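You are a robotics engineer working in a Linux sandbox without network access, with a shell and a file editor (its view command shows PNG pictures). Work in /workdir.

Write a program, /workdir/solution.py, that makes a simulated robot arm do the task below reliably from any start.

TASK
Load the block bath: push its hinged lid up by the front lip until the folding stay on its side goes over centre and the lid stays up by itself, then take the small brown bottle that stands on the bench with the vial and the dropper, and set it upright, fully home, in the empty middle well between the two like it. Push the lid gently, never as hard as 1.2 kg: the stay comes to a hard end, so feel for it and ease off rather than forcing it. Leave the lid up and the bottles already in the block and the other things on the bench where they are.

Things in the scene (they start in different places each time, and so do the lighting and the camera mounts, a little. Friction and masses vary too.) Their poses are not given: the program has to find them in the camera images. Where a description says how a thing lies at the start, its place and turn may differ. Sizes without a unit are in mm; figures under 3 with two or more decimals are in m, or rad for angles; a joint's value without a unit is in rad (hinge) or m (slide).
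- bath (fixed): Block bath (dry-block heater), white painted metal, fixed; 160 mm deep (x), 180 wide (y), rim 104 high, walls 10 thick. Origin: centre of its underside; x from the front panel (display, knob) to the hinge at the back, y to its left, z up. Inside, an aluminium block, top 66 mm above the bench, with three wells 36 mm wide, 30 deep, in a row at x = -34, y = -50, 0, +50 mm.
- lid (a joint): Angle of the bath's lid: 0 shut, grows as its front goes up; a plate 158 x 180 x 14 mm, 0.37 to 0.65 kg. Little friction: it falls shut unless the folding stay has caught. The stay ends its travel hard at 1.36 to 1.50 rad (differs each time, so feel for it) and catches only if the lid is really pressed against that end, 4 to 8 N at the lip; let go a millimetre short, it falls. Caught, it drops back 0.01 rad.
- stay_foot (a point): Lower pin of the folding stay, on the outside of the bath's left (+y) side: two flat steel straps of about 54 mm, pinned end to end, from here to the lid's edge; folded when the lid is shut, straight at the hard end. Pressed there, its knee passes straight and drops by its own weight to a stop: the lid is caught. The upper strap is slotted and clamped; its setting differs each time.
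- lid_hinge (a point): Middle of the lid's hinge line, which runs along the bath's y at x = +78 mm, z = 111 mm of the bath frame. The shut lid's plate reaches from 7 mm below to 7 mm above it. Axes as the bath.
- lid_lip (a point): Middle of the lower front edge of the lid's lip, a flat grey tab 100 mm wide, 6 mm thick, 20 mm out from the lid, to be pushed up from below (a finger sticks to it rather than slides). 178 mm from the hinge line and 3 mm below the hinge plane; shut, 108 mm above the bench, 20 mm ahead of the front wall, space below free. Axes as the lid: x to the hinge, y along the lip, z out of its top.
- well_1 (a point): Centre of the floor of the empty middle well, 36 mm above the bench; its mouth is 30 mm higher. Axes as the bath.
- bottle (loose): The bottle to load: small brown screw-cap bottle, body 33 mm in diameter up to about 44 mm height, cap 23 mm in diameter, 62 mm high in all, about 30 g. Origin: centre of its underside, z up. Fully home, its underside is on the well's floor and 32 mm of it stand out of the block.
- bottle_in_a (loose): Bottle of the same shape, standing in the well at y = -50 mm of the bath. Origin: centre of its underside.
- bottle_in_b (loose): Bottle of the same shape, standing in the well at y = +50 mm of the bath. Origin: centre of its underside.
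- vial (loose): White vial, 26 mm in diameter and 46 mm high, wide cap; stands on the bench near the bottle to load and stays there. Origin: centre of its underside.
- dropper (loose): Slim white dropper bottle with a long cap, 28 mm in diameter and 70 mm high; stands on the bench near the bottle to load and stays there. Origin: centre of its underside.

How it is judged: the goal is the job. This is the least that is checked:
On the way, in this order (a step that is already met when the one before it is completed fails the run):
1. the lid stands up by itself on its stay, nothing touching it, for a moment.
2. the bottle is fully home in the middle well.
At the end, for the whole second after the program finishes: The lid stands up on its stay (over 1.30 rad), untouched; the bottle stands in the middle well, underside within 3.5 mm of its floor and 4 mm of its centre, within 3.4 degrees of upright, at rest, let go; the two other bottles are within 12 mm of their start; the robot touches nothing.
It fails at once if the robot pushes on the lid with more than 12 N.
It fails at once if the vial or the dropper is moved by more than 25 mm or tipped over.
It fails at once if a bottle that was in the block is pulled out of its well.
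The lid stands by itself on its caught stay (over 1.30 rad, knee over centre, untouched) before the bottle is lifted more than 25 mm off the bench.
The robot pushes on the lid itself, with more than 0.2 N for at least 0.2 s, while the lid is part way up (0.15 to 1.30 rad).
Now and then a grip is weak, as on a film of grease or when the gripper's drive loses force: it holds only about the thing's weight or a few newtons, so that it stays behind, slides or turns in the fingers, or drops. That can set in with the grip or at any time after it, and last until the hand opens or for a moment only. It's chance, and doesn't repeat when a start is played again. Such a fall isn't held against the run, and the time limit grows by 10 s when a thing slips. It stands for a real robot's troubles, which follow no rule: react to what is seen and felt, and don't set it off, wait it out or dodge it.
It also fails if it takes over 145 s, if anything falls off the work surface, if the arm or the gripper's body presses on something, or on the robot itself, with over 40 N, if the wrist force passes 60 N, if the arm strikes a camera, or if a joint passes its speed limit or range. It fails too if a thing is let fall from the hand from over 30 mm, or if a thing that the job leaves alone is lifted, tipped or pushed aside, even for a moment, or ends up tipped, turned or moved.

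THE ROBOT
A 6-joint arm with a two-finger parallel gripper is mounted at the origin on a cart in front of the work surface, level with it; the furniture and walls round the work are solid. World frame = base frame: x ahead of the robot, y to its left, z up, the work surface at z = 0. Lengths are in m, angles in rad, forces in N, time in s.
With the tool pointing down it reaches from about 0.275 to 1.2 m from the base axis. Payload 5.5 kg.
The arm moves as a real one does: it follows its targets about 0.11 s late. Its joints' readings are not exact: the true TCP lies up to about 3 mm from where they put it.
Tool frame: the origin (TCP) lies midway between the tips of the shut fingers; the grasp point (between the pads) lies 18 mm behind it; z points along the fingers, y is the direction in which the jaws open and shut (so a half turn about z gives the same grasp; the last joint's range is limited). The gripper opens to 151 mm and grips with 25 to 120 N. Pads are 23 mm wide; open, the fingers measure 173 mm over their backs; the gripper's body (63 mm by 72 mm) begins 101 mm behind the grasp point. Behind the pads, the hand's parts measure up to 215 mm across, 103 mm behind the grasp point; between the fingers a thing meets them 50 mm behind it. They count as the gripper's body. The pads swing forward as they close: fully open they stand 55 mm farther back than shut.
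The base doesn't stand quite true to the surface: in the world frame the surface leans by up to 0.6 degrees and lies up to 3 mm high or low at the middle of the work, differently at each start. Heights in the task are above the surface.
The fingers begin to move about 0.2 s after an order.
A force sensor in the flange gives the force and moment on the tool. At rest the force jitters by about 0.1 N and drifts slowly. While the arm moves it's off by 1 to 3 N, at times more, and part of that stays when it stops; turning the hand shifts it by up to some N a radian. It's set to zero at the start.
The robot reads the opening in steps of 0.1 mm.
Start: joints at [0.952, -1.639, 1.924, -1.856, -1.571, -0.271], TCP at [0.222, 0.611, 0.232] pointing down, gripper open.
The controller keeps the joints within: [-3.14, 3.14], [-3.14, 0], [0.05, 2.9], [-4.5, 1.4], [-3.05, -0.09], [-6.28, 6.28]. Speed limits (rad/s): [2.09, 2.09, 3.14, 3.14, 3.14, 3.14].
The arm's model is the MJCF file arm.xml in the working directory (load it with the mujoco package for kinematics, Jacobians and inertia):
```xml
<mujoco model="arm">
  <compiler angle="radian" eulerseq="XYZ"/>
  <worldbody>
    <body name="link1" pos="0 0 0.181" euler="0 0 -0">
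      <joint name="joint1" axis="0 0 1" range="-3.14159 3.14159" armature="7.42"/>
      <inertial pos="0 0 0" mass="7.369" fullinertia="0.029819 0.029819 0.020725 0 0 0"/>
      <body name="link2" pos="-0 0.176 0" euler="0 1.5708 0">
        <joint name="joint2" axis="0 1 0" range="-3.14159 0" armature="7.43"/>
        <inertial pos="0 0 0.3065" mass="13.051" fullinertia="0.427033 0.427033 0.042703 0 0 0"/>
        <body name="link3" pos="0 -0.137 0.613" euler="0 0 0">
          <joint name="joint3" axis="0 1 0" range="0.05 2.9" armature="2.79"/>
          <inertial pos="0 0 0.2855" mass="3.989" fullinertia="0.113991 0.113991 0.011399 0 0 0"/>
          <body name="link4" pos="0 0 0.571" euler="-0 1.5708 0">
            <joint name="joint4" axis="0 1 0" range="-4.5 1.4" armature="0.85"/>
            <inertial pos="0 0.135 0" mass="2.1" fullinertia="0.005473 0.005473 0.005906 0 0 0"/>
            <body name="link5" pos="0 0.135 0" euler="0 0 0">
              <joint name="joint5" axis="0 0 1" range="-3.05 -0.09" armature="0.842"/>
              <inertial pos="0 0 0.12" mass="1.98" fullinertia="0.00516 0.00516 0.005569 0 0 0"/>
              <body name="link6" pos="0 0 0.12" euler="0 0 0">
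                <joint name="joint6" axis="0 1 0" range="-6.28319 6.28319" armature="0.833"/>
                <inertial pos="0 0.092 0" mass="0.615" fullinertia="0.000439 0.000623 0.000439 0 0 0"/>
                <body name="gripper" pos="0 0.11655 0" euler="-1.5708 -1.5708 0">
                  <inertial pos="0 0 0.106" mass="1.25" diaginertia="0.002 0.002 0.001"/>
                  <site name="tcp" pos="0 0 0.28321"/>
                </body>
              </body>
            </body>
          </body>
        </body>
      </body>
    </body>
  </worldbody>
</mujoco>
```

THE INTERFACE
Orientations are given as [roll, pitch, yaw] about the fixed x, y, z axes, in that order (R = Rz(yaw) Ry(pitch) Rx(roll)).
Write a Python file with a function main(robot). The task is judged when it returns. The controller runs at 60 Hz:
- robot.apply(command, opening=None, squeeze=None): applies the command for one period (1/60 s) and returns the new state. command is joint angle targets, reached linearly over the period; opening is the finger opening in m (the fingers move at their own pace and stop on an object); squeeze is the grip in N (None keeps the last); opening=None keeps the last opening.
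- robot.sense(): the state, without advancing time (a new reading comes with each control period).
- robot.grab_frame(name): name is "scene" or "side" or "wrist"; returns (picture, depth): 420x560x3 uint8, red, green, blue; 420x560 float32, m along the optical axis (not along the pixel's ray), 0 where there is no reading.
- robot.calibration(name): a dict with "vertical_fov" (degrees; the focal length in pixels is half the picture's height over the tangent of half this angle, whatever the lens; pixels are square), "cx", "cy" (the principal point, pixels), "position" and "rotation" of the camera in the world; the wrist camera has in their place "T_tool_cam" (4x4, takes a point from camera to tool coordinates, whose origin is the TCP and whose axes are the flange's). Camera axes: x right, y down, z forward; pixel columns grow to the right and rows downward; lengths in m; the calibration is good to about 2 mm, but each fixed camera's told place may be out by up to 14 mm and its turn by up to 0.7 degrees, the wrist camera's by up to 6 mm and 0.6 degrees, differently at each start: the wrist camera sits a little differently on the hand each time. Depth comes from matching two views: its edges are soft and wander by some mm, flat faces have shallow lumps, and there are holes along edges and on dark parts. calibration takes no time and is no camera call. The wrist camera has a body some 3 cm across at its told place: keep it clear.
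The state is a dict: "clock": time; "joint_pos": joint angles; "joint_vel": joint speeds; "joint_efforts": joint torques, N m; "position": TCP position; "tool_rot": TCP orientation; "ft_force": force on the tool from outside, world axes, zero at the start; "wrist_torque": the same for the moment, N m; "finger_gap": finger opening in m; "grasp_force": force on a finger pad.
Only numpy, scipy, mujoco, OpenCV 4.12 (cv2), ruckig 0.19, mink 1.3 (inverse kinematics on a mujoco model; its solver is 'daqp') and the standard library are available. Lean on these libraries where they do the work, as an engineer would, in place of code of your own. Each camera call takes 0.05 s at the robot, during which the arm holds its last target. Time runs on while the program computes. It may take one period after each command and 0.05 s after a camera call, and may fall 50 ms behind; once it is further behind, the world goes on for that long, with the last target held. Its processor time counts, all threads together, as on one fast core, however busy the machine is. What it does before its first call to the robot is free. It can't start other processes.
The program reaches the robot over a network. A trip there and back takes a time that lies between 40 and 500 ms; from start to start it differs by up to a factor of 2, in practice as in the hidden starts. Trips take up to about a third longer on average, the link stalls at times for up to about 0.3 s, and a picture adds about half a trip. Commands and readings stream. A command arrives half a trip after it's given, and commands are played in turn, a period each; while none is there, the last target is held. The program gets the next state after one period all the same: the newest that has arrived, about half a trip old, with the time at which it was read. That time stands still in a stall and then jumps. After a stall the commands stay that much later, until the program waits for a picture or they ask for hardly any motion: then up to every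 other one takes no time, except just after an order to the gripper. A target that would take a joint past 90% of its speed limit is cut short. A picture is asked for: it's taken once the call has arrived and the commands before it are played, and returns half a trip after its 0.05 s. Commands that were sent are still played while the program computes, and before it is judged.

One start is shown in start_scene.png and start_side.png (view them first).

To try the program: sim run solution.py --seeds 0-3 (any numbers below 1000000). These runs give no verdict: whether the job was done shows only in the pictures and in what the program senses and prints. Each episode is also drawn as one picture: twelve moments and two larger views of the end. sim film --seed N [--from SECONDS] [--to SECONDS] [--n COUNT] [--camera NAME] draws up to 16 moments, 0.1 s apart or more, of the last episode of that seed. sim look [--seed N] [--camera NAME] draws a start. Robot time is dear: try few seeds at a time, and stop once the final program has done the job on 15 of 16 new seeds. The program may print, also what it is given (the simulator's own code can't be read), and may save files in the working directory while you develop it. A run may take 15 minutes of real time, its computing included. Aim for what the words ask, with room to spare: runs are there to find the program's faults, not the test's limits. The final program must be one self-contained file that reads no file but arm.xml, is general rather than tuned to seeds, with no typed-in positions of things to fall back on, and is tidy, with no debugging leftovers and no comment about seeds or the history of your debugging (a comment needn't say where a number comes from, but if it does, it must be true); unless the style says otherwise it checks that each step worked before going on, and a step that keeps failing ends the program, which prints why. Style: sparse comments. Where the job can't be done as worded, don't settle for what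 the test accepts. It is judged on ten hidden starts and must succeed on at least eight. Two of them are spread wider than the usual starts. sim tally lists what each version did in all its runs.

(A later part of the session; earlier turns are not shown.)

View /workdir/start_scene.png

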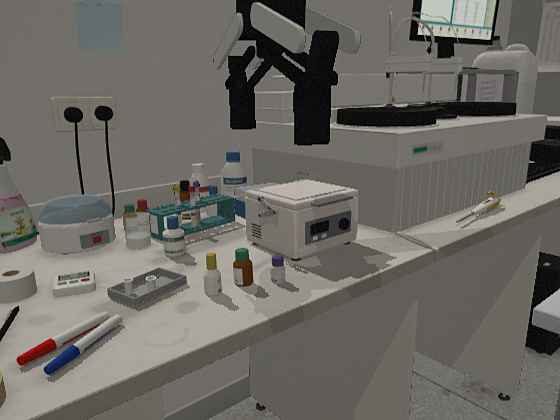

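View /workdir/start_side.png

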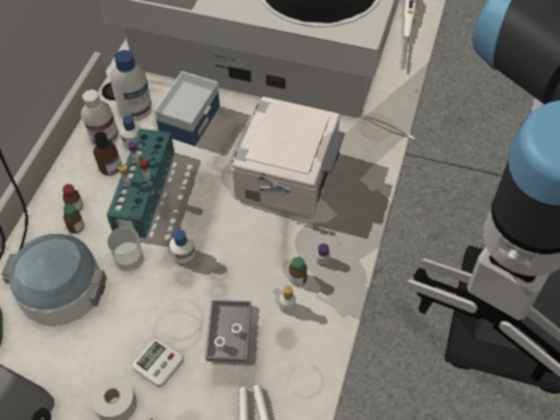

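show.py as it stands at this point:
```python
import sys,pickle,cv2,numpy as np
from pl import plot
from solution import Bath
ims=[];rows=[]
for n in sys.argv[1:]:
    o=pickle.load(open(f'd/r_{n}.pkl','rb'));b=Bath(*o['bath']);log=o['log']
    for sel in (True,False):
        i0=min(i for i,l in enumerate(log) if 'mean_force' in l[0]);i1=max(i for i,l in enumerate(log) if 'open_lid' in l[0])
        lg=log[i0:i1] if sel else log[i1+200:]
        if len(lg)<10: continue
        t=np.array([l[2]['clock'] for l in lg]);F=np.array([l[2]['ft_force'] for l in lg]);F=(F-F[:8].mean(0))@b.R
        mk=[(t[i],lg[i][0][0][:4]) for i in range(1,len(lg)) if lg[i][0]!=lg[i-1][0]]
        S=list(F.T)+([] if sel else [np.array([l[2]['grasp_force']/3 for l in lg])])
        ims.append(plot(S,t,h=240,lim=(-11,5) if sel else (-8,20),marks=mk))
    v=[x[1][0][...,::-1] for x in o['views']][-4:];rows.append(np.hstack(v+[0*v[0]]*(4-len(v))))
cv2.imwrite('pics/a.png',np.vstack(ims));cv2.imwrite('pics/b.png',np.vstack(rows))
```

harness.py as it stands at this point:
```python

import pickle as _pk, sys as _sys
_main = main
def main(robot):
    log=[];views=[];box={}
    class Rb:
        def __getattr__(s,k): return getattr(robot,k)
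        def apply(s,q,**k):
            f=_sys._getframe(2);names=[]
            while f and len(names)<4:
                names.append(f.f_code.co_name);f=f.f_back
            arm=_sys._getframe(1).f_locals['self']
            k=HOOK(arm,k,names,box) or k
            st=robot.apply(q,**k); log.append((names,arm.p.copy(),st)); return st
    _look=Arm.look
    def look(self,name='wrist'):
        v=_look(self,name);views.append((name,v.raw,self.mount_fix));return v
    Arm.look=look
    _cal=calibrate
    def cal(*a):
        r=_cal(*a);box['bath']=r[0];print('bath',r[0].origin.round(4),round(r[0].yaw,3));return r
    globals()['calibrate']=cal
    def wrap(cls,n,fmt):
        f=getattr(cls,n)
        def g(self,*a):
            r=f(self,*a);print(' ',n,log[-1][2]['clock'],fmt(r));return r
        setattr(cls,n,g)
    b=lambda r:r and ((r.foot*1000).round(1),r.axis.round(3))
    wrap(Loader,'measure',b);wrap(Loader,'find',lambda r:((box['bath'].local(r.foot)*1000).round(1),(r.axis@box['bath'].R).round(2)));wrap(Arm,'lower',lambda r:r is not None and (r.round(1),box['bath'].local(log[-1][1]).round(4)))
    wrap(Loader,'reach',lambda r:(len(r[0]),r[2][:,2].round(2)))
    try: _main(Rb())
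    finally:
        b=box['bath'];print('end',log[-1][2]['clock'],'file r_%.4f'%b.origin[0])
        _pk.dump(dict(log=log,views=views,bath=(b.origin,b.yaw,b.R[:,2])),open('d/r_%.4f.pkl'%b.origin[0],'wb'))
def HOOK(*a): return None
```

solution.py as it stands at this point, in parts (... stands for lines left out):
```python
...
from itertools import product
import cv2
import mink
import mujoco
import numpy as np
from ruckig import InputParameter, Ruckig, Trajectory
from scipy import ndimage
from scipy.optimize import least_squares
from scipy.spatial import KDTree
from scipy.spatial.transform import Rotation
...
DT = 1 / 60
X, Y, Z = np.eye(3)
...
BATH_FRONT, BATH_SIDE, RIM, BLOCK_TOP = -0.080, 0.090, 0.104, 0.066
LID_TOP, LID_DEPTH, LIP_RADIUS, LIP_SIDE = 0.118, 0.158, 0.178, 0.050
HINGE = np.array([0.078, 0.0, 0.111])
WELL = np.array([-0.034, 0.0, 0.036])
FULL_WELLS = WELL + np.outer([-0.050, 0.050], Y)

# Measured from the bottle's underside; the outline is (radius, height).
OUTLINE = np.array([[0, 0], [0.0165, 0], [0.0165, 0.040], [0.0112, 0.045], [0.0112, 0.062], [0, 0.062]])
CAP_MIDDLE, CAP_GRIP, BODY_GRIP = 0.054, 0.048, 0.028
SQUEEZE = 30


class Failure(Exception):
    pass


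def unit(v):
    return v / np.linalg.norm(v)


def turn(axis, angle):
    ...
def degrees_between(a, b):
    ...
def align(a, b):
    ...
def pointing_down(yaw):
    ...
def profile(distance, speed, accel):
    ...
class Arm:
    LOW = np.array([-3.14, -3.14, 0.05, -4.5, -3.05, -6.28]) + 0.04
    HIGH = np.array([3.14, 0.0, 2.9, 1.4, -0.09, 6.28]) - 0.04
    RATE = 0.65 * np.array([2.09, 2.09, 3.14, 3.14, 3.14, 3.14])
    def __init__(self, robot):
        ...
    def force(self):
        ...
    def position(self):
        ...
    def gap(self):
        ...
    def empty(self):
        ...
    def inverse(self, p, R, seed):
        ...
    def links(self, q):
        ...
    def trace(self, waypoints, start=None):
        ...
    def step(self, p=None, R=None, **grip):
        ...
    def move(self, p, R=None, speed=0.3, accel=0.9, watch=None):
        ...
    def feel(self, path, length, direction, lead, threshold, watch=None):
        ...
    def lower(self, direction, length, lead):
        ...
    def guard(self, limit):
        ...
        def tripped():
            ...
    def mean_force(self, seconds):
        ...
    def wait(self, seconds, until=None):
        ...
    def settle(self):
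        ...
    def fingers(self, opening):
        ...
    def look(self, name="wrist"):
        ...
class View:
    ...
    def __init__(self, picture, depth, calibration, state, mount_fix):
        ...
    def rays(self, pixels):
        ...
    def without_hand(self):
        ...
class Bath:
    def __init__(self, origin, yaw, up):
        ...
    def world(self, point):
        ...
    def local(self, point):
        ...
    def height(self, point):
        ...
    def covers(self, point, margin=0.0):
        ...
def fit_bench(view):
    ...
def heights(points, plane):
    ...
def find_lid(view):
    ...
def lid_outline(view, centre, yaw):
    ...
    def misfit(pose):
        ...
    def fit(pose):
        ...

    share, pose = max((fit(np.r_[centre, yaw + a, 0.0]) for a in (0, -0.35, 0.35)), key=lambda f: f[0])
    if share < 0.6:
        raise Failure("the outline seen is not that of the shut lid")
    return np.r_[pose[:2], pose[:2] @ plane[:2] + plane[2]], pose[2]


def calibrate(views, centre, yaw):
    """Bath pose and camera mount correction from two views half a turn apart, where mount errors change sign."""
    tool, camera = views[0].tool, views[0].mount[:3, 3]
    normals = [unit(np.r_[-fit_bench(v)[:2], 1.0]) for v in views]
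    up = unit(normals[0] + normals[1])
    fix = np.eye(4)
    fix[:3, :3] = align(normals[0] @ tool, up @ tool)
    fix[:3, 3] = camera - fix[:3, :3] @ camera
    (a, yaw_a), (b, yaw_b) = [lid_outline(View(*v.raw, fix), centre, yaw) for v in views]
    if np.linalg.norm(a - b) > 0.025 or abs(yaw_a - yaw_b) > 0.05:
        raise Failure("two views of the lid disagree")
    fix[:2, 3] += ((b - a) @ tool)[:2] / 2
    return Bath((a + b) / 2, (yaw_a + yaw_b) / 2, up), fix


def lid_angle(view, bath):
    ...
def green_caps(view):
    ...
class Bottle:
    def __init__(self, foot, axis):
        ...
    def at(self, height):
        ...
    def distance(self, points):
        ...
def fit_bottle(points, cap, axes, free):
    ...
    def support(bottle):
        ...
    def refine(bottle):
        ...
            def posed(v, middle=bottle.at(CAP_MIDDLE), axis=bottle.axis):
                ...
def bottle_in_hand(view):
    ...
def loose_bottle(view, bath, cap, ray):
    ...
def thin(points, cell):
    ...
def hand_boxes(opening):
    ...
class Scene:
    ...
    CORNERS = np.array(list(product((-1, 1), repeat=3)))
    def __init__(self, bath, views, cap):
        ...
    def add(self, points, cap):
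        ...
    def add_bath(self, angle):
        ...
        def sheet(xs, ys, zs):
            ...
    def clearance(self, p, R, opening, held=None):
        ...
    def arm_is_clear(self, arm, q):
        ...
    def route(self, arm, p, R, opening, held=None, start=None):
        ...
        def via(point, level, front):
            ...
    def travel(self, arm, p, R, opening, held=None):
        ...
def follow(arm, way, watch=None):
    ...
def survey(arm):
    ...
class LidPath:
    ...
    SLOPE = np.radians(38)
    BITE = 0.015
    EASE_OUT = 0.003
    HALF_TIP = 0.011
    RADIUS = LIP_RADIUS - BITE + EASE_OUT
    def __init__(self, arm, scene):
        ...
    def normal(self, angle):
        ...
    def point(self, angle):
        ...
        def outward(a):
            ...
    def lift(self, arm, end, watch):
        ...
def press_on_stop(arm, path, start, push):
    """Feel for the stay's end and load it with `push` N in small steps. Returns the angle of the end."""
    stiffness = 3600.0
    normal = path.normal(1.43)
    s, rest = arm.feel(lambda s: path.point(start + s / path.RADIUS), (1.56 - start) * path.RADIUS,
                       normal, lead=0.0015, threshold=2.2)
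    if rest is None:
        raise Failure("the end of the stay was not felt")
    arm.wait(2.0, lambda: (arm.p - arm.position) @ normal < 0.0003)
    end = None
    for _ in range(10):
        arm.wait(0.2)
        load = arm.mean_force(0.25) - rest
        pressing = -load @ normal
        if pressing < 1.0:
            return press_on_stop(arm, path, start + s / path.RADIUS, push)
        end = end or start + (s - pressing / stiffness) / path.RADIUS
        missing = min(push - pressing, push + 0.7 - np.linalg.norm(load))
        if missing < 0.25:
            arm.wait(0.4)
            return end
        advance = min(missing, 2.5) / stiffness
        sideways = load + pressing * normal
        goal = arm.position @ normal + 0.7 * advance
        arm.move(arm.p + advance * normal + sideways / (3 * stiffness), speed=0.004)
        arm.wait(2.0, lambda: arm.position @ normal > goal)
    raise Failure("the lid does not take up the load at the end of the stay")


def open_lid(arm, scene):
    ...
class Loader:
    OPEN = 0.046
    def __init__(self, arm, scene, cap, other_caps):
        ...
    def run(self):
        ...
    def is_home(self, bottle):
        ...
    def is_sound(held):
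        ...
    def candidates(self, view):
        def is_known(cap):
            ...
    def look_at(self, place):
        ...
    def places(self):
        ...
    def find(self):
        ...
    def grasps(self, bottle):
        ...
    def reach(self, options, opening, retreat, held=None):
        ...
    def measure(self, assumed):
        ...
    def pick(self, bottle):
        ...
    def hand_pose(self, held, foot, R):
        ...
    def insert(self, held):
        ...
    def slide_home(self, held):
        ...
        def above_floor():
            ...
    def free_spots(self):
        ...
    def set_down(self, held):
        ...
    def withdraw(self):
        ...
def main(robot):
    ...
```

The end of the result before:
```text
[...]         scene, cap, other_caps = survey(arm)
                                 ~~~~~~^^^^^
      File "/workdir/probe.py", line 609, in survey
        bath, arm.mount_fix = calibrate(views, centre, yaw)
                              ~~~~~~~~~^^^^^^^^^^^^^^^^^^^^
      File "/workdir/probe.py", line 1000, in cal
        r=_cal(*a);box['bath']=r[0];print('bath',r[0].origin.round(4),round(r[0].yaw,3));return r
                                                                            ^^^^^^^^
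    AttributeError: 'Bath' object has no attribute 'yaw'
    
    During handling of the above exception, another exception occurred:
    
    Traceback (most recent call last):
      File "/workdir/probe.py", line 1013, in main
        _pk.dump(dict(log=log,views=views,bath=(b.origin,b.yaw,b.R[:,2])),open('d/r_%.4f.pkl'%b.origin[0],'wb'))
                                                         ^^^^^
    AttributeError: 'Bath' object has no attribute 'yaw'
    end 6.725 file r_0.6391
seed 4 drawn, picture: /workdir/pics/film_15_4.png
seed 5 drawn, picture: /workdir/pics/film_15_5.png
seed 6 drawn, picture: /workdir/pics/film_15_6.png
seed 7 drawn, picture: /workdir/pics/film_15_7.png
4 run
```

```bash
cd /workdir; wc -l solution.py; sed -i "s/round(r\[0\].yaw,3)/round(r[0].R[1,0],3)/; s/b\.yaw/np.arctan2(b.R[1,0],b.R[0,0])/; s/    b=lambda r/    bf=lambda r/; s/'measure',b)/'measure',bf)/" harness.py; cat solution.py harness.py > probe.py; sim run probe.py --seeds 4-7
```

```text
979 solution.py
seed 4: ran (66.73 s, 0.67 s of it while the program computed)
  peaks (forces smoothed over 0.04 s; joint_speed as a share of its limit): {'wrist_N': 12.24, 'joint_speed': 0.65}
  printed:
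    bath [ 6.596e-01  1.973e-01 -4.000e-04] -0.223
    The lid stands on its stay at about 1.46 rad.
      find 36.3417 (array([-216.4,  166.2,    0. ]), array([0., 0., 1.]))
      reach 36.3417 (1, array([-0.  , -0.01, -1.  ]))
      measure 42.4417 (array([-0.5,  0. , 48.1]), array([ 0.02,  0.  , -1.  ]))
      measure 46.4667 (array([-0. ,  0. , 48.1]), array([ 0.014,  0.   , -1.   ]))
      lower 52.5333 False
      lower 58.5833 False
      lower 62.1 (array([-0.9, -0.2,  3.1]), array([-0.0333,  0.    ,  0.0823]))
      find 64.5833 (array([-34.4,  -0.2,  36. ]), array([0., 0., 1.]))
    The bottle is home in the middle well.
    end 64.5833 file r_0.6596
seed 5: ran (72.86 s, 1.16 s of it while the program computed)
  peaks (forces smoothed over 0.04 s; joint_speed as a share of its limit): {'wrist_N': 10.34, 'joint_speed': 0.65}
  printed:
    bath [ 0.6507  0.2152 -0.006 ] -0.151
    The lid stands on its stay at about 1.51 rad.
      find 42.5667 (array([-179.2,  204.5,   -0. ]), array([-0., -0.,  1.]))
      reach 42.5667 (1, array([ 0.,  0., -1.]))
      measure 48.6667 (array([-0.4,  0. , 46.4]), array([ 0.031,  0.   , -1.   ]))
      measure 52.7417 (array([-0.6,  0. , 46.4]), array([ 0.036,  0.   , -0.999]))
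      lower 59.3583 False
      lower 65.45 False
      lower 68.1583 (array([-0.6, -0. ,  3.5]), array([-0.0329,  0.    ,  0.0823]))
      find 70.625 (array([-35. ,  -0.2,  36. ]), array([-0., -0.,  1.]))
    The bottle is home in the middle well.
    end 70.625 file r_0.6507
seed 6: ran (83.3 s, 0.92 s of it while the program computed)
  peaks (forces smoothed over 0.04 s; joint_speed as a share of its limit): {'wrist_N': 10.6, 'joint_speed': 0.65}
  printed:
    bath [0.6358 0.1861 0.006 ] -0.113
    The lid stands on its stay at about 1.39 rad.
      find 42.7333 (array([-235.2,  265. ,    0. ]), array([-0.,  0.,  1.]))
      reach 42.7333 (1, array([-0., -0., -1.]))
      measure 49.0583 None
    The bottle stayed behind.
      find 52.3833 (array([-235.2,  264.3,   -0. ]), array([-0.,  0.,  1.]))
      reach 52.3833 (1, array([-0., -0., -1.]))
      measure 58.4583 (array([-0.3,  0. , 46.8]), array([ 0.023,  0.   , -1.   ]))
      measure 62.8083 (array([-0.8,  0. , 46.7]), array([ 0.035,  0.   , -0.999]))
      lower 69.2917 False
      lower 75.4583 False
      lower 78.575 (array([0.3, 0. , 3.2]), array([-0.0332, -0.    ,  0.082 ]))
      find 81.075 (array([-35.2,  -0.1,  36. ]), array([-0.,  0.,  1.]))
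    The bottle is home in the middle well.
    end 81.075 file r_0.6358
seed 7: ran (86.21 s, 2.08 s of it while the program computed)
  peaks (forces smoothed over 0.04 s; joint_speed as a share of its limit): {'wrist_N': 17.2, 'joint_speed': 0.65}
  printed:
    bath [0.6394 0.2215 0.0017] -0.163
    The lid stands on its stay at about 1.43 rad.
      find 43.3 (array([-211.7,   28.8,   -0. ]), array([-0.,  0.,  1.]))
      reach 43.3 (1, array([ 0.01,  0.  , -1.  ]))
      measure 49.1583 (array([ 0.7,  0. , 60.5]), array([ 0.02,  0.  , -1.  ]))
    Setting the bottle down to take it afresh.
      reach 49.1583 (1, array([-0.01,  0.01, -1.  ]))
      measure 51.25 (array([ 0. ,  0. , 60.4]), array([ 0.031,  0.   , -1.   ]))
      lower 55.3 (array([-0.4, -0.4,  4.6]), array([-0.2099,  0.0288,  0.0598]))
      find 57.925 (array([-211.1,   29.5,    0. ]), array([-0.,  0.,  1.]))
      reach 57.925 (1, array([ 0.01,  0.  , -1.  ]))
      measure 63.9917 (array([ 1.7,  0. , 47.7]), array([-0.013,  0.   , -1.   ]))
      measure 67.6667 (array([ 1.5,  0. , 47.7]), array([-0.007,  0.   , -1.   ]))
      lower 73.4167 False
      lower 78.9667 False
      lower 81.7417 (array([ 0.1, -0. ,  3.6]), array([-0.0328, -0.    ,  0.0829]))
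      find 84.1333 (array([-32.3,   0.2,  36. ]), array([-0.,  0.,  1.]))
    The bottle is home in the middle well.
    end 84.1333 file r_0.6394
seed 4 drawn, picture: /workdir/pics/film_19_4.png
seed 5 drawn, picture: /workdir/pics/film_19_5.png
seed 6 drawn, picture: /workdir/pics/film_19_6.png
seed 7 drawn, picture: /workdir/pics/film_19_7.png
4 run
```

```bash
cd /workdir; python show.py 0.6596 0.6507 0.6358 0.6394; cat > t10.py <<'E'
from solution import *
import pickle,glob
np.set_printoptions(precision=1,suppress=True,linewidth=170)
ims=[]
for fn in sorted(glob.glob('d/r_*.pkl')):
    try:o=pickle.load(open(fn,'rb'))
    except Exception: continue
    fix=o['views'][-1][2];v=View(*o['views'][3][1],fix);T=(v.points-v.tcp)@v.tool*1000
    ok=v.valid&(abs(T[...,1])<8)
    face=ok&(abs(T[...,2]+15)<8)&(abs(T[...,0]-10)<5)
    row=np.where((v.picture[190:240].max(-1)<0)|True)[0]
    tip=ok&(abs(T[...,0]-10)<3)&(abs(T[...,2])<15)
    gaps=[l[2]['finger_gap'] for l in o['log'] if l[2]['grasp_force']>20 and l[2]['finger_gap']>.01]
    print(fn,'bench %.1f'%(o['bath'][0][2]*1000),'face',np.median(T[face][:,0]).round(1),'tip',np.percentile(T[tip][:,2],[90,97]),fix[:3,3]*1000,np.percentile(gaps,[0,50,100])*1000)
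    v=View(*o['views'][1][1],fix);T=(v.points-v.tcp)@v.tool*1000
    m=v.valid&(abs(T[...,1])<15)&(T[...,2]<-60)&(abs(T[...,0])<50)
    img=np.full((500,280,3),255,np.uint8)
    for p in T[m]: cv2.circle(img,(int(120+p[0]*4),int(-280-p[2]*4)),1,(0,0,0),-1)
    cv2.line(img,(0,196),(300,196),(0,0,255));ims.append(img)
cv2.imwrite('pics/b.png',np.hstack(ims))
E
python t10.py
```

View /workdir/pics/a.png

View /workdir/pics/b.png

```text
d/r_0.6063.pkl bench 0.0 face 11.7 tip [-9.1 -8.2] [-0.6  0.8  0.3] [20.7 20.7 20.9]
d/r_0.6179.pkl bench -1.6 face 11.7 tip [-6.  -4.5] [ 4.2 -1.3  0.2] [21. 21. 21.]
d/r_0.6339.pkl bench -0.8 face 11.4 tip [-6.8 -5.9] [2.6 4.3 0.3] [20.4 20.4 21.5]
d/r_0.6358.pkl bench 6.0 face 11.1 tip [-7.9 -7. ] [-0.2 -1.5  0.4] [20.6 20.6 21.4]
d/r_0.6394.pkl bench 1.7 face 10.9 tip [-6.1 -5.6] [0.1 1.7 0.7] [19.  20.9 21.5]
d/r_0.6507.pkl bench -6.0 face 10.8 tip [-3.9 -3. ] [-4.3 -1.2  0.1] [22.1 22.1 22.3]
d/r_0.6596.pkl bench -0.4 face 11.3 tip [-3.  -1.8] [-1.5  0.5  0.3] [21.4 21.4 21.4]
```

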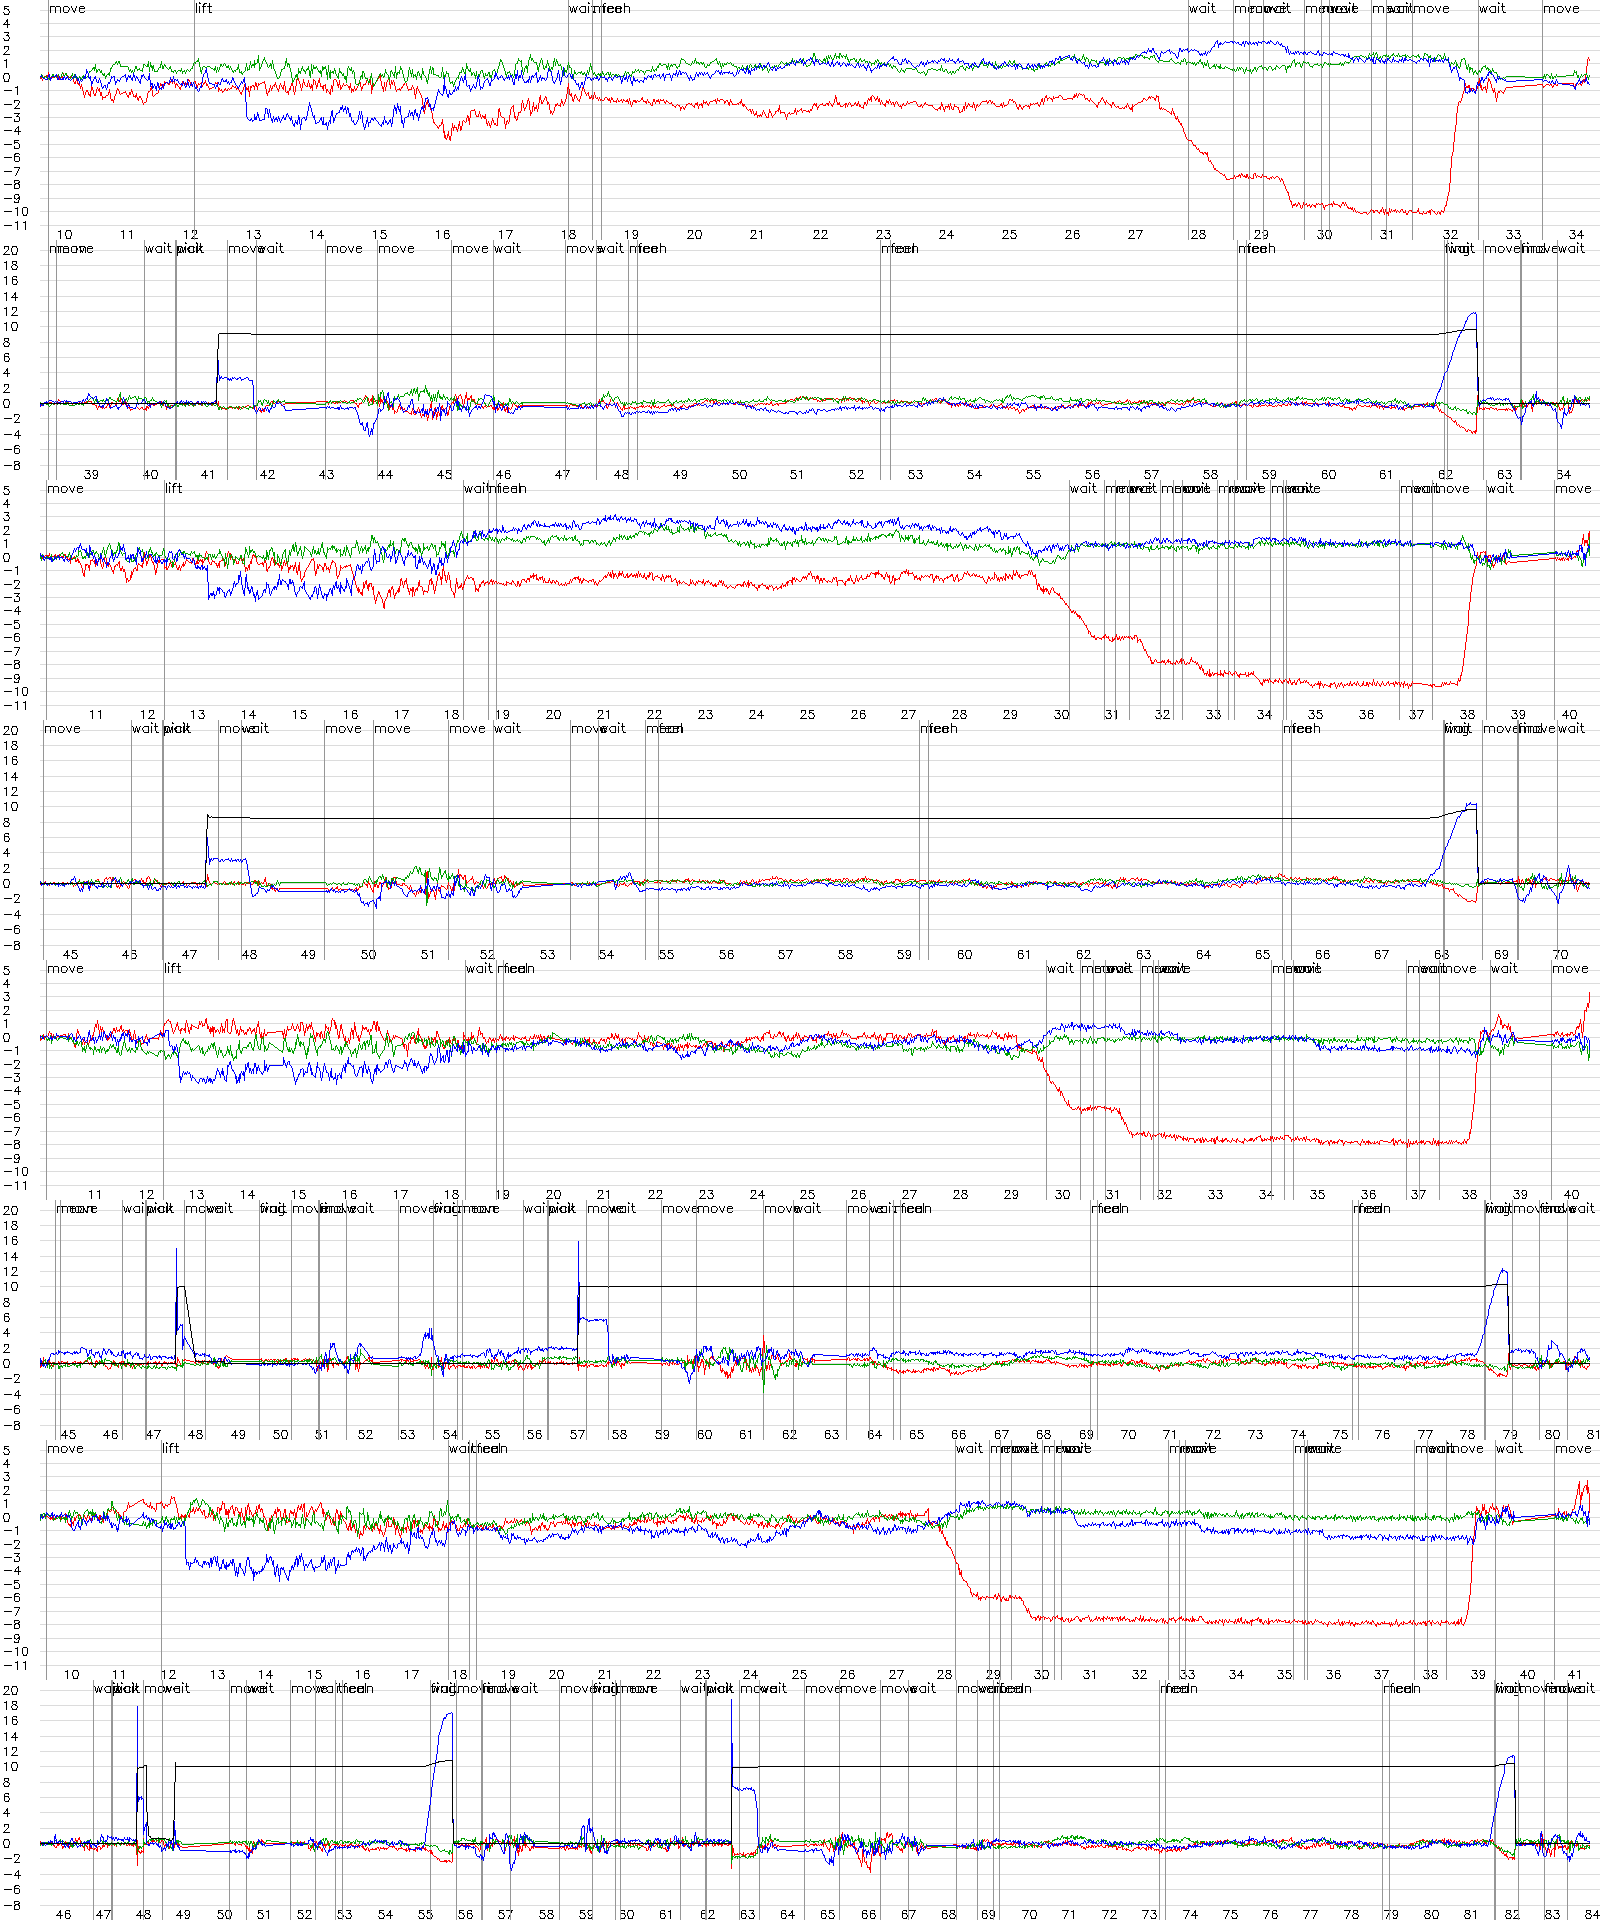

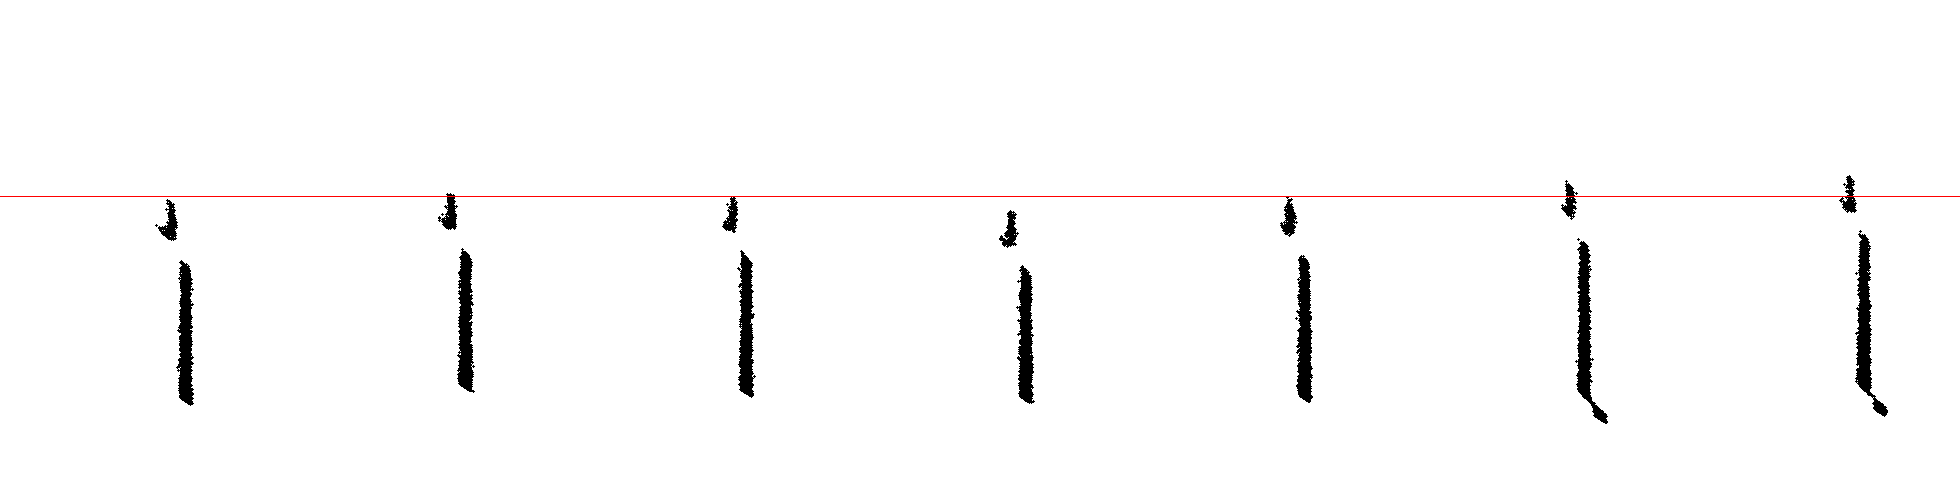

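```bash
cd /workdir; python - <<'E'
s=open('/workdir/solution.py').read()
s=s.replace('''    fix[:2, 3] += ((b - a) @ tool)[:2] / 2
    return Bath((a + b) / 2, (yaw_a + yaw_b) / 2, up), fix
''','''    fix[:2, 3] += ((b - a) @ tool)[:2] / 2
    axial = axial_error([View(*v.raw, fix) for v in views])
    fix[2, 3] -= axial
    return Bath((a + b) / 2 - axial * tool[:, 2], (yaw_a + yaw_b) / 2, up), fix
''')
s=s.replace('''def calibrate(views''','''def axial_error(views):
    """How much too far along the fingers the wrist camera sees things, from the edge of the hand's own housing."""
    x, y, z = np.vstack([(v.points[v.valid] - v.tcp) @ v.tool for v in views]).T
    near = (np.abs(y) < 0.015) & (np.abs(x) < 0.03) & (np.abs(z - HOUSING_EDGE + 0.01) < 0.025)
    if near.sum() < 300:
        return 0.0
    face = near & (x > np.median(x[near]) - 0.001)
    return np.clip(np.percentile(z[face], 99.5) - HOUSING_EDGE, -0.006, 0.006)


def calibrate(views''')
s=s.replace("SQUEEZE = 30\n","SQUEEZE = 30\n\n# Tool z at which the housing's side ends, as the wrist camera sees it.\nHOUSING_EDGE = -0.133\n")
s=s.replace("stiffness = 3600.0","stiffness = 3300.0").replace("missing < 0.25","missing < 0.3").replace("arm.wait(2.0, lambda: arm.position @ normal > goal)","arm.wait(1.3, lambda: arm.position @ normal > goal)").replace("0.7 * advance","0.6 * advance")
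open('/workdir/solution.py','w').write(s)
E
cat > t11.py <<'E'
from solution import *
import pickle,glob
for fn in sorted(glob.glob('d/r_*.pkl')):
    try:o=pickle.load(open(fn,'rb'))
    except Exception: continue
    V=[View(*raw,np.eye(4)) for _,raw,fix in o['views'][:3]]
    b,fix=calibrate(V[1:],*find_lid(V[0]));print(fn,(b.origin[2]*1000).round(1),(fix[2,3]*1000).round(1),[round(1000*axial_error([View(*v.raw,fix)]),1) for v in V[1:]])
E
python t11.py
cat > drop.py <<'E'

def HOOK(arm,k,names,box):
    b=box.get('bath')
    if b is None or box.get('n',0)>45: return
    if 'n' in box:
        box['n']+=1
        return dict(opening=0.0) if box['n']==14 else None
    if 'insert' in names or 'travel' in names and arm.gap>.015 and arm.state['grasp_force']>10:
        x,y,z=b.local(arm.p)
        if WHEN(x,y,z,b):
            box['n']=0;print('  DROP at',np.round([x,y,z],3),arm.state['clock']);return dict(opening=.03)
E
mk(){ cat solution.py harness.py drop.py > $1; echo "WHEN=lambda x,y,z,b: $2" >> $1; }
mk pa.py "z>.17 and np.hypot(x+.034,y)<.3"; mk pb.py "z>.17 and np.hypot(x+.034,y)<.13"
sim run pa.py --seeds 4; sim run pb.py --seeds 5-6
```

```text
d/r_0.6063.pkl -3.4 3.8 [np.float64(-0.0), np.float64(-0.1)]
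d/r_0.6179.pkl -2.2 0.8 [np.float64(0.1), np.float64(-0.1)]
d/r_0.6339.pkl -2.3 1.8 [np.float64(-0.1), np.float64(0.1)]
d/r_0.6358.pkl 1.0 5.4 [np.float64(0.1), np.float64(-0.2)]
d/r_0.6394.pkl -0.4 2.8 [np.float64(-0.1), np.float64(0.0)]
d/r_0.6507.pkl -4.3 -1.6 [np.float64(0.0), np.float64(0.0)]
d/r_0.6596.pkl 2.9 -3.0 [np.float64(0.1), np.float64(0.0)]
seed 4: ran (54.67 s, 1.08 s of it while the program computed)
  peaks (forces smoothed over 0.04 s; joint_speed as a share of its limit): {'wrist_N': 8.31, 'joint_speed': 0.65}
  printed:
    bath [0.6595 0.1973 0.003 ] -0.225
    The lid stands on its stay at about 1.43 rad.
      find 37.075 (array([-216.8,  165.8,   -0. ]), array([-0.,  0.,  1.]))
      reach 37.075 (1, array([-0.  , -0.01, -1.  ]))
      measure 43.0833 (array([-0.7,  0. , 48.4]), array([ 0.025,  0.   , -1.   ]))
      DROP at [-0.217  0.166  0.171] 44.4583
      measure 45.6583 None
    The bottle slipped out of the hand.
      find 52.3583 (array([-214.4,  188.7,   17.5]), array([0.03, 1.  , 0.  ]))
    Stopped: the hand finds no room at the bottle.
    end 52.3583 file r_0.6595
seed 4 drawn, picture: /workdir/pics/film_20_4.png
1 run
seed 5: ran (97.45 s, 2.27 s of it while the program computed)
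  peaks (forces smoothed over 0.04 s; joint_speed as a share of its limit): {'wrist_N': 8.62, 'joint_speed': 0.65}
  printed:
    bath [ 0.6504  0.2154 -0.0042] -0.156
    The lid stands on its stay at about 1.50 rad.
      find 43.225 (array([-179.9,  203.7,   -0. ]), array([0., 0., 1.]))
      reach 43.225 (1, array([ 0.,  0., -1.]))
      measure 49.3833 (array([ 0.3,  0. , 46.5]), array([ 0.013,  0.   , -1.   ]))
      DROP at [-0.109  0.105  0.172] 51.5583
      measure 52.6667 None
    The bottle slipped out of the hand.
    Stopped: the bottle is nowhere to be seen.
    end 95.05 file r_0.6504
seed 6: ran (103.41 s, 1.73 s of it while the program computed)
  peaks (forces smoothed over 0.04 s; joint_speed as a share of its limit): {'wrist_N': 21.9, 'joint_speed': 0.65}
  printed:
    bath [0.6357 0.186  0.001 ] -0.108
    The lid stands on its stay at about 1.43 rad.
      find 40.8333 (array([-233.7,  266.8,   -0. ]), array([-0.,  0.,  1.]))
      reach 40.8333 (1, array([-0., -0., -1.]))
      measure 47.2333 (array([-0.2,  0. , 46.7]), array([ 0.018,  0.   , -1.   ]))
      DROP at [-0.11   0.102  0.173] 49.6833
      measure 50.7833 None
    The bottle slipped out of the hand.
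      find 55.55 (array([-81.5,  45.4,  16.4]), array([-1.  ,  0.01,  0.  ]))
      reach 55.55 (1, array([ 0.57, -0.07, -0.82]))
      measure 62.425 (array([-23.3,   0. ,   9.4]), array([ 0.821,  0.   , -0.571]))
    Setting the bottle down to take it afresh.
      reach 62.425 (1, array([ 0.33, -0.75, -0.57]))
      measure 65.6417 (array([-23.4,   0. ,   9.5]), array([ 0.82 ,  0.   , -0.572]))
      lower 69.1917 (array([-1.8, -0.5,  3.6]), array([-0.2309,  0.262 ,  0.0262]))
      find 72.3583 (array([-233.2,  265.3,    0. ]), array([-0.,  0.,  1.]))
      reach 72.3583 (1, array([-0., -0., -1.]))
      measure 78.4333 (array([ 0.4,  0. , 46.8]), array([ 0.012,  0.   , -1.   ]))
      measure 82.8333 (array([ 0.3,  0. , 46.7]), array([ 0.018,  0.   , -1.   ]))
      lower 89.0833 False
      lower 95.3917 False
      lower 98.5833 (array([-0.3,  0. ,  3.9]), array([-0.0329, -0.    ,  0.0819]))
      find 101.15 (array([-34.1,  -0.2,  36. ]), array([-0.,  0.,  1.]))
    The bottle is home in the middle well.
    end 101.15 file r_0.6357
seed 5 drawn, picture: /workdir/pics/film_22_5.png
seed 6 drawn, picture: /workdir/pics/film_22_6.png
2 run
```

View /workdir/pics/film_20_4.png

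View /workdir/pics/film_22_5.png

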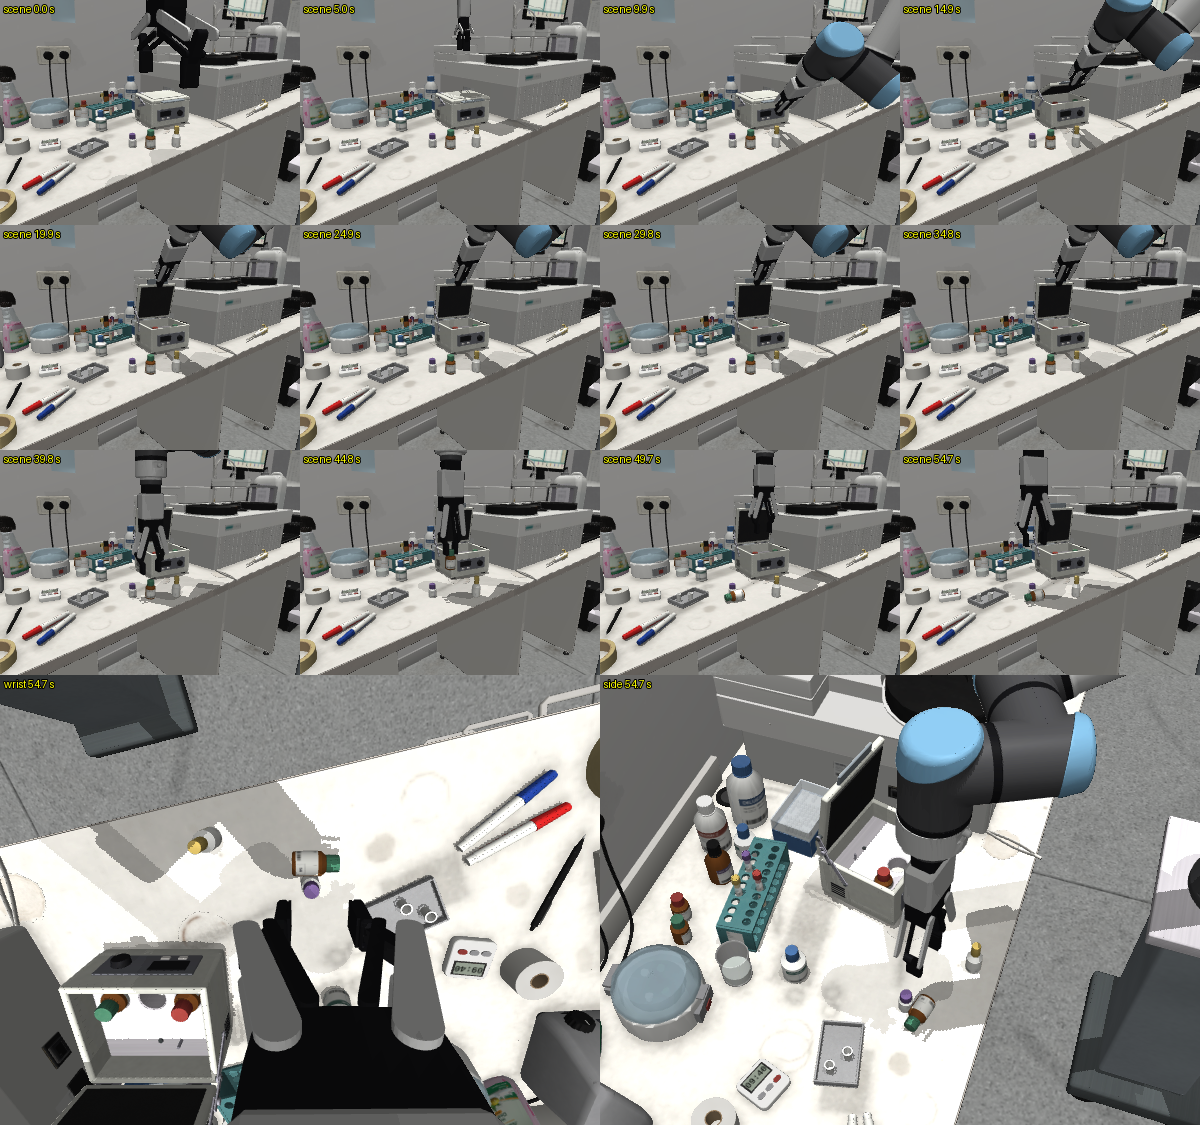

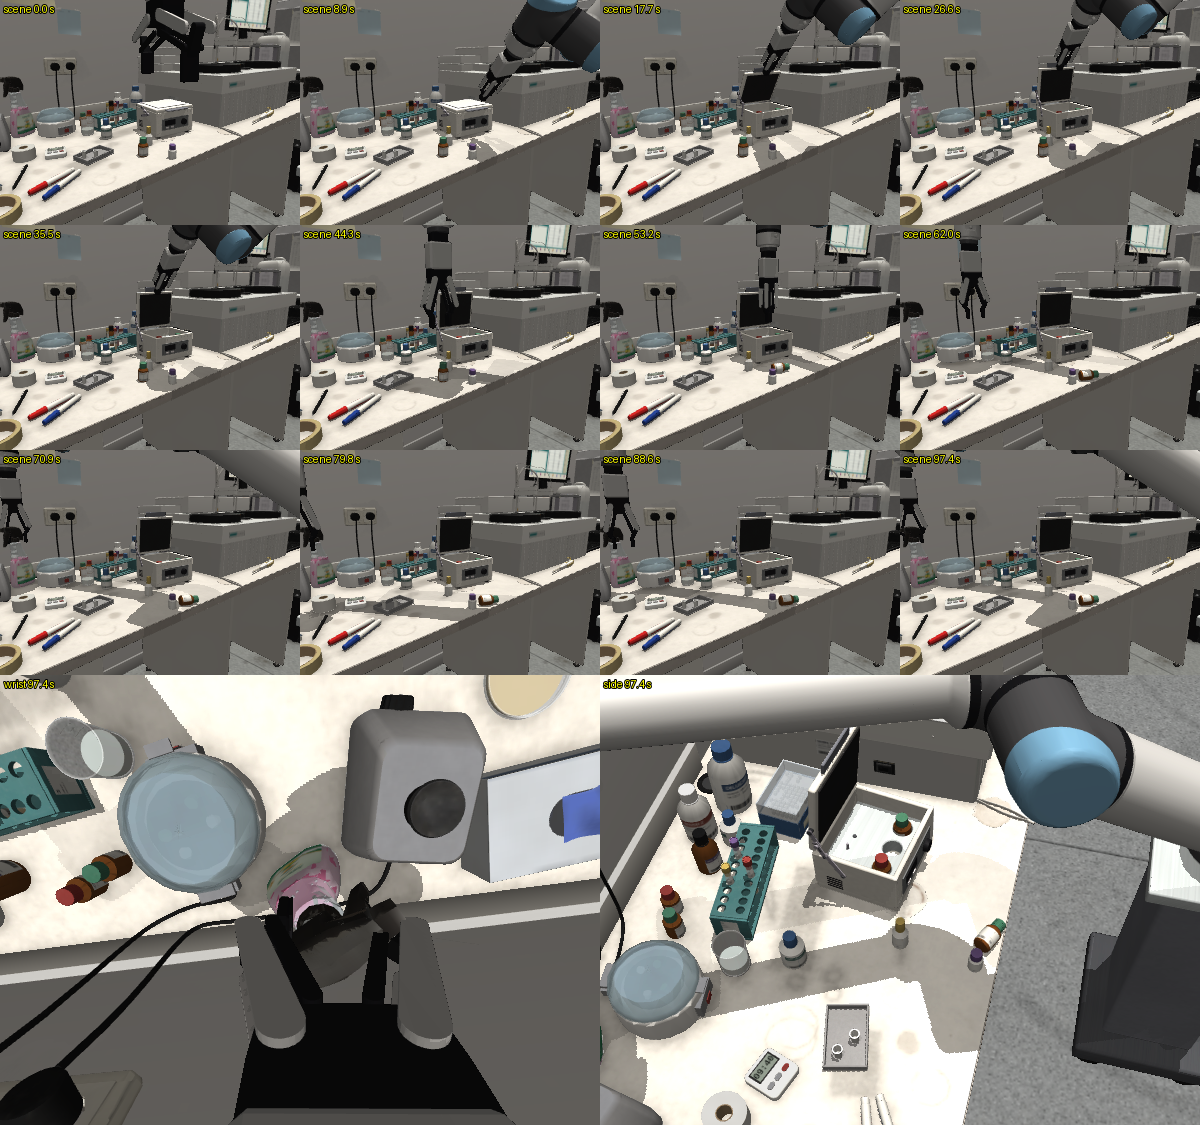

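```bash
cd /workdir; cat > t12.py <<'E'
from solution import *
import pickle,sys
np.set_printoptions(precision=3,suppress=True,linewidth=170)
o=pickle.load(open(f'd/r_{sys.argv[1]}.pkl','rb'));b=Bath(*o['bath']);ims=[]
for i,(n,raw,fix) in list(enumerate(o['views']))[5:14]:
    v=View(*raw,fix);print(i,n,raw[3]['clock'],b.local(v.tcp));ims.append(v.picture[...,::-1])
    for c,r in green_caps(v):
        h=loose_bottle(v,b,c,r);print('    ',b.local(c),h and (b.local(h.foot),h.axis@b.R))
ims+=[0*ims[0]]*9
cv2.imwrite(f'pics/b.png',np.vstack([np.hstack(ims[j:j+3]) for j in (0,3)]))
E
python t12.py 0.6504
```

View /workdir/pics/b.png

```text
5 wrist 50.0583 [-0.18   0.204  0.063]
     [-0.181  0.205  0.07 ] None
     [-0.033 -0.054  0.09 ] (array([-0.082, -0.046,  0.069]), array([ 0.917, -0.143,  0.373]))
6 wrist 55.9833 [-0.033 -0.     0.18 ]
     [-0.032 -0.049  0.09 ] None
     [0.042 0.231 0.03 ] (array([ 0.051,  0.241, -0.013]), array([-0.161, -0.136,  0.978]))
     [0.272 0.273 0.052] (array([ 0.271,  0.272, -0.   ]), array([-0.,  0.,  1.]))
7 wrist 60.7083 [0.047 0.237 0.18 ]
     [-0.036 -0.051  0.088] None
     [0.247 0.533 0.019] (array([0.273, 0.513, 0.055]), array([-0.455,  0.536, -0.711]))
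8 wrist 63.9083 [0.26  0.528 0.18 ]
     [0.26  0.274 0.053] (array([0.26 , 0.274, 0.   ]), array([-0.,  0.,  1.]))
9 side 64.5333 [0.26  0.528 0.18 ]
     [-0.032 -0.05   0.089] (array([ 0.006, -0.06 ,  0.083]), array([-0.856,  0.001,  0.517]))
     [0.264 0.277 0.054] (array([ 0.264,  0.277, -0.   ]), array([-0.,  0.,  1.]))
     [-0.262  0.051  0.021] (array([-0.251,  0.105,  0.021]), array([-0.176, -0.984, -0.029]))
10 scene 65.1583 [0.26  0.528 0.18 ]
     [-0.003 -0.056  0.096] None
     [0.274 0.283 0.055] (array([ 0.278,  0.282, -0.   ]), array([-0.,  0.,  1.]))
     [0.035 0.249 0.038] (array([ 0.053,  0.256, -0.007]), array([-0.286, -0.048,  0.957]))
     [-0.252  0.052  0.022] (array([-0.24 ,  0.11 ,  0.021]), array([-0.208, -0.978, -0.007]))
11 wrist 67.9667 [0.035 0.249 0.18 ]
     [-0.036 -0.048  0.088] None
     [0.248 0.531 0.019] (array([0.278, 0.508, 0.058]), array([-0.549,  0.522, -0.653]))
12 wrist 71.1 [0.263 0.523 0.18 ]
     [0.26  0.274 0.054] (array([ 0.26 ,  0.274, -0.   ]), array([-0.,  0.,  1.]))
13 wrist 76.9833 [-0.04  0.    0.2 ]
     [-0.032 -0.049  0.09 ] None
     [0.272 0.272 0.053] (array([ 0.271,  0.271, -0.   ]), array([-0.,  0.,  1.]))
```

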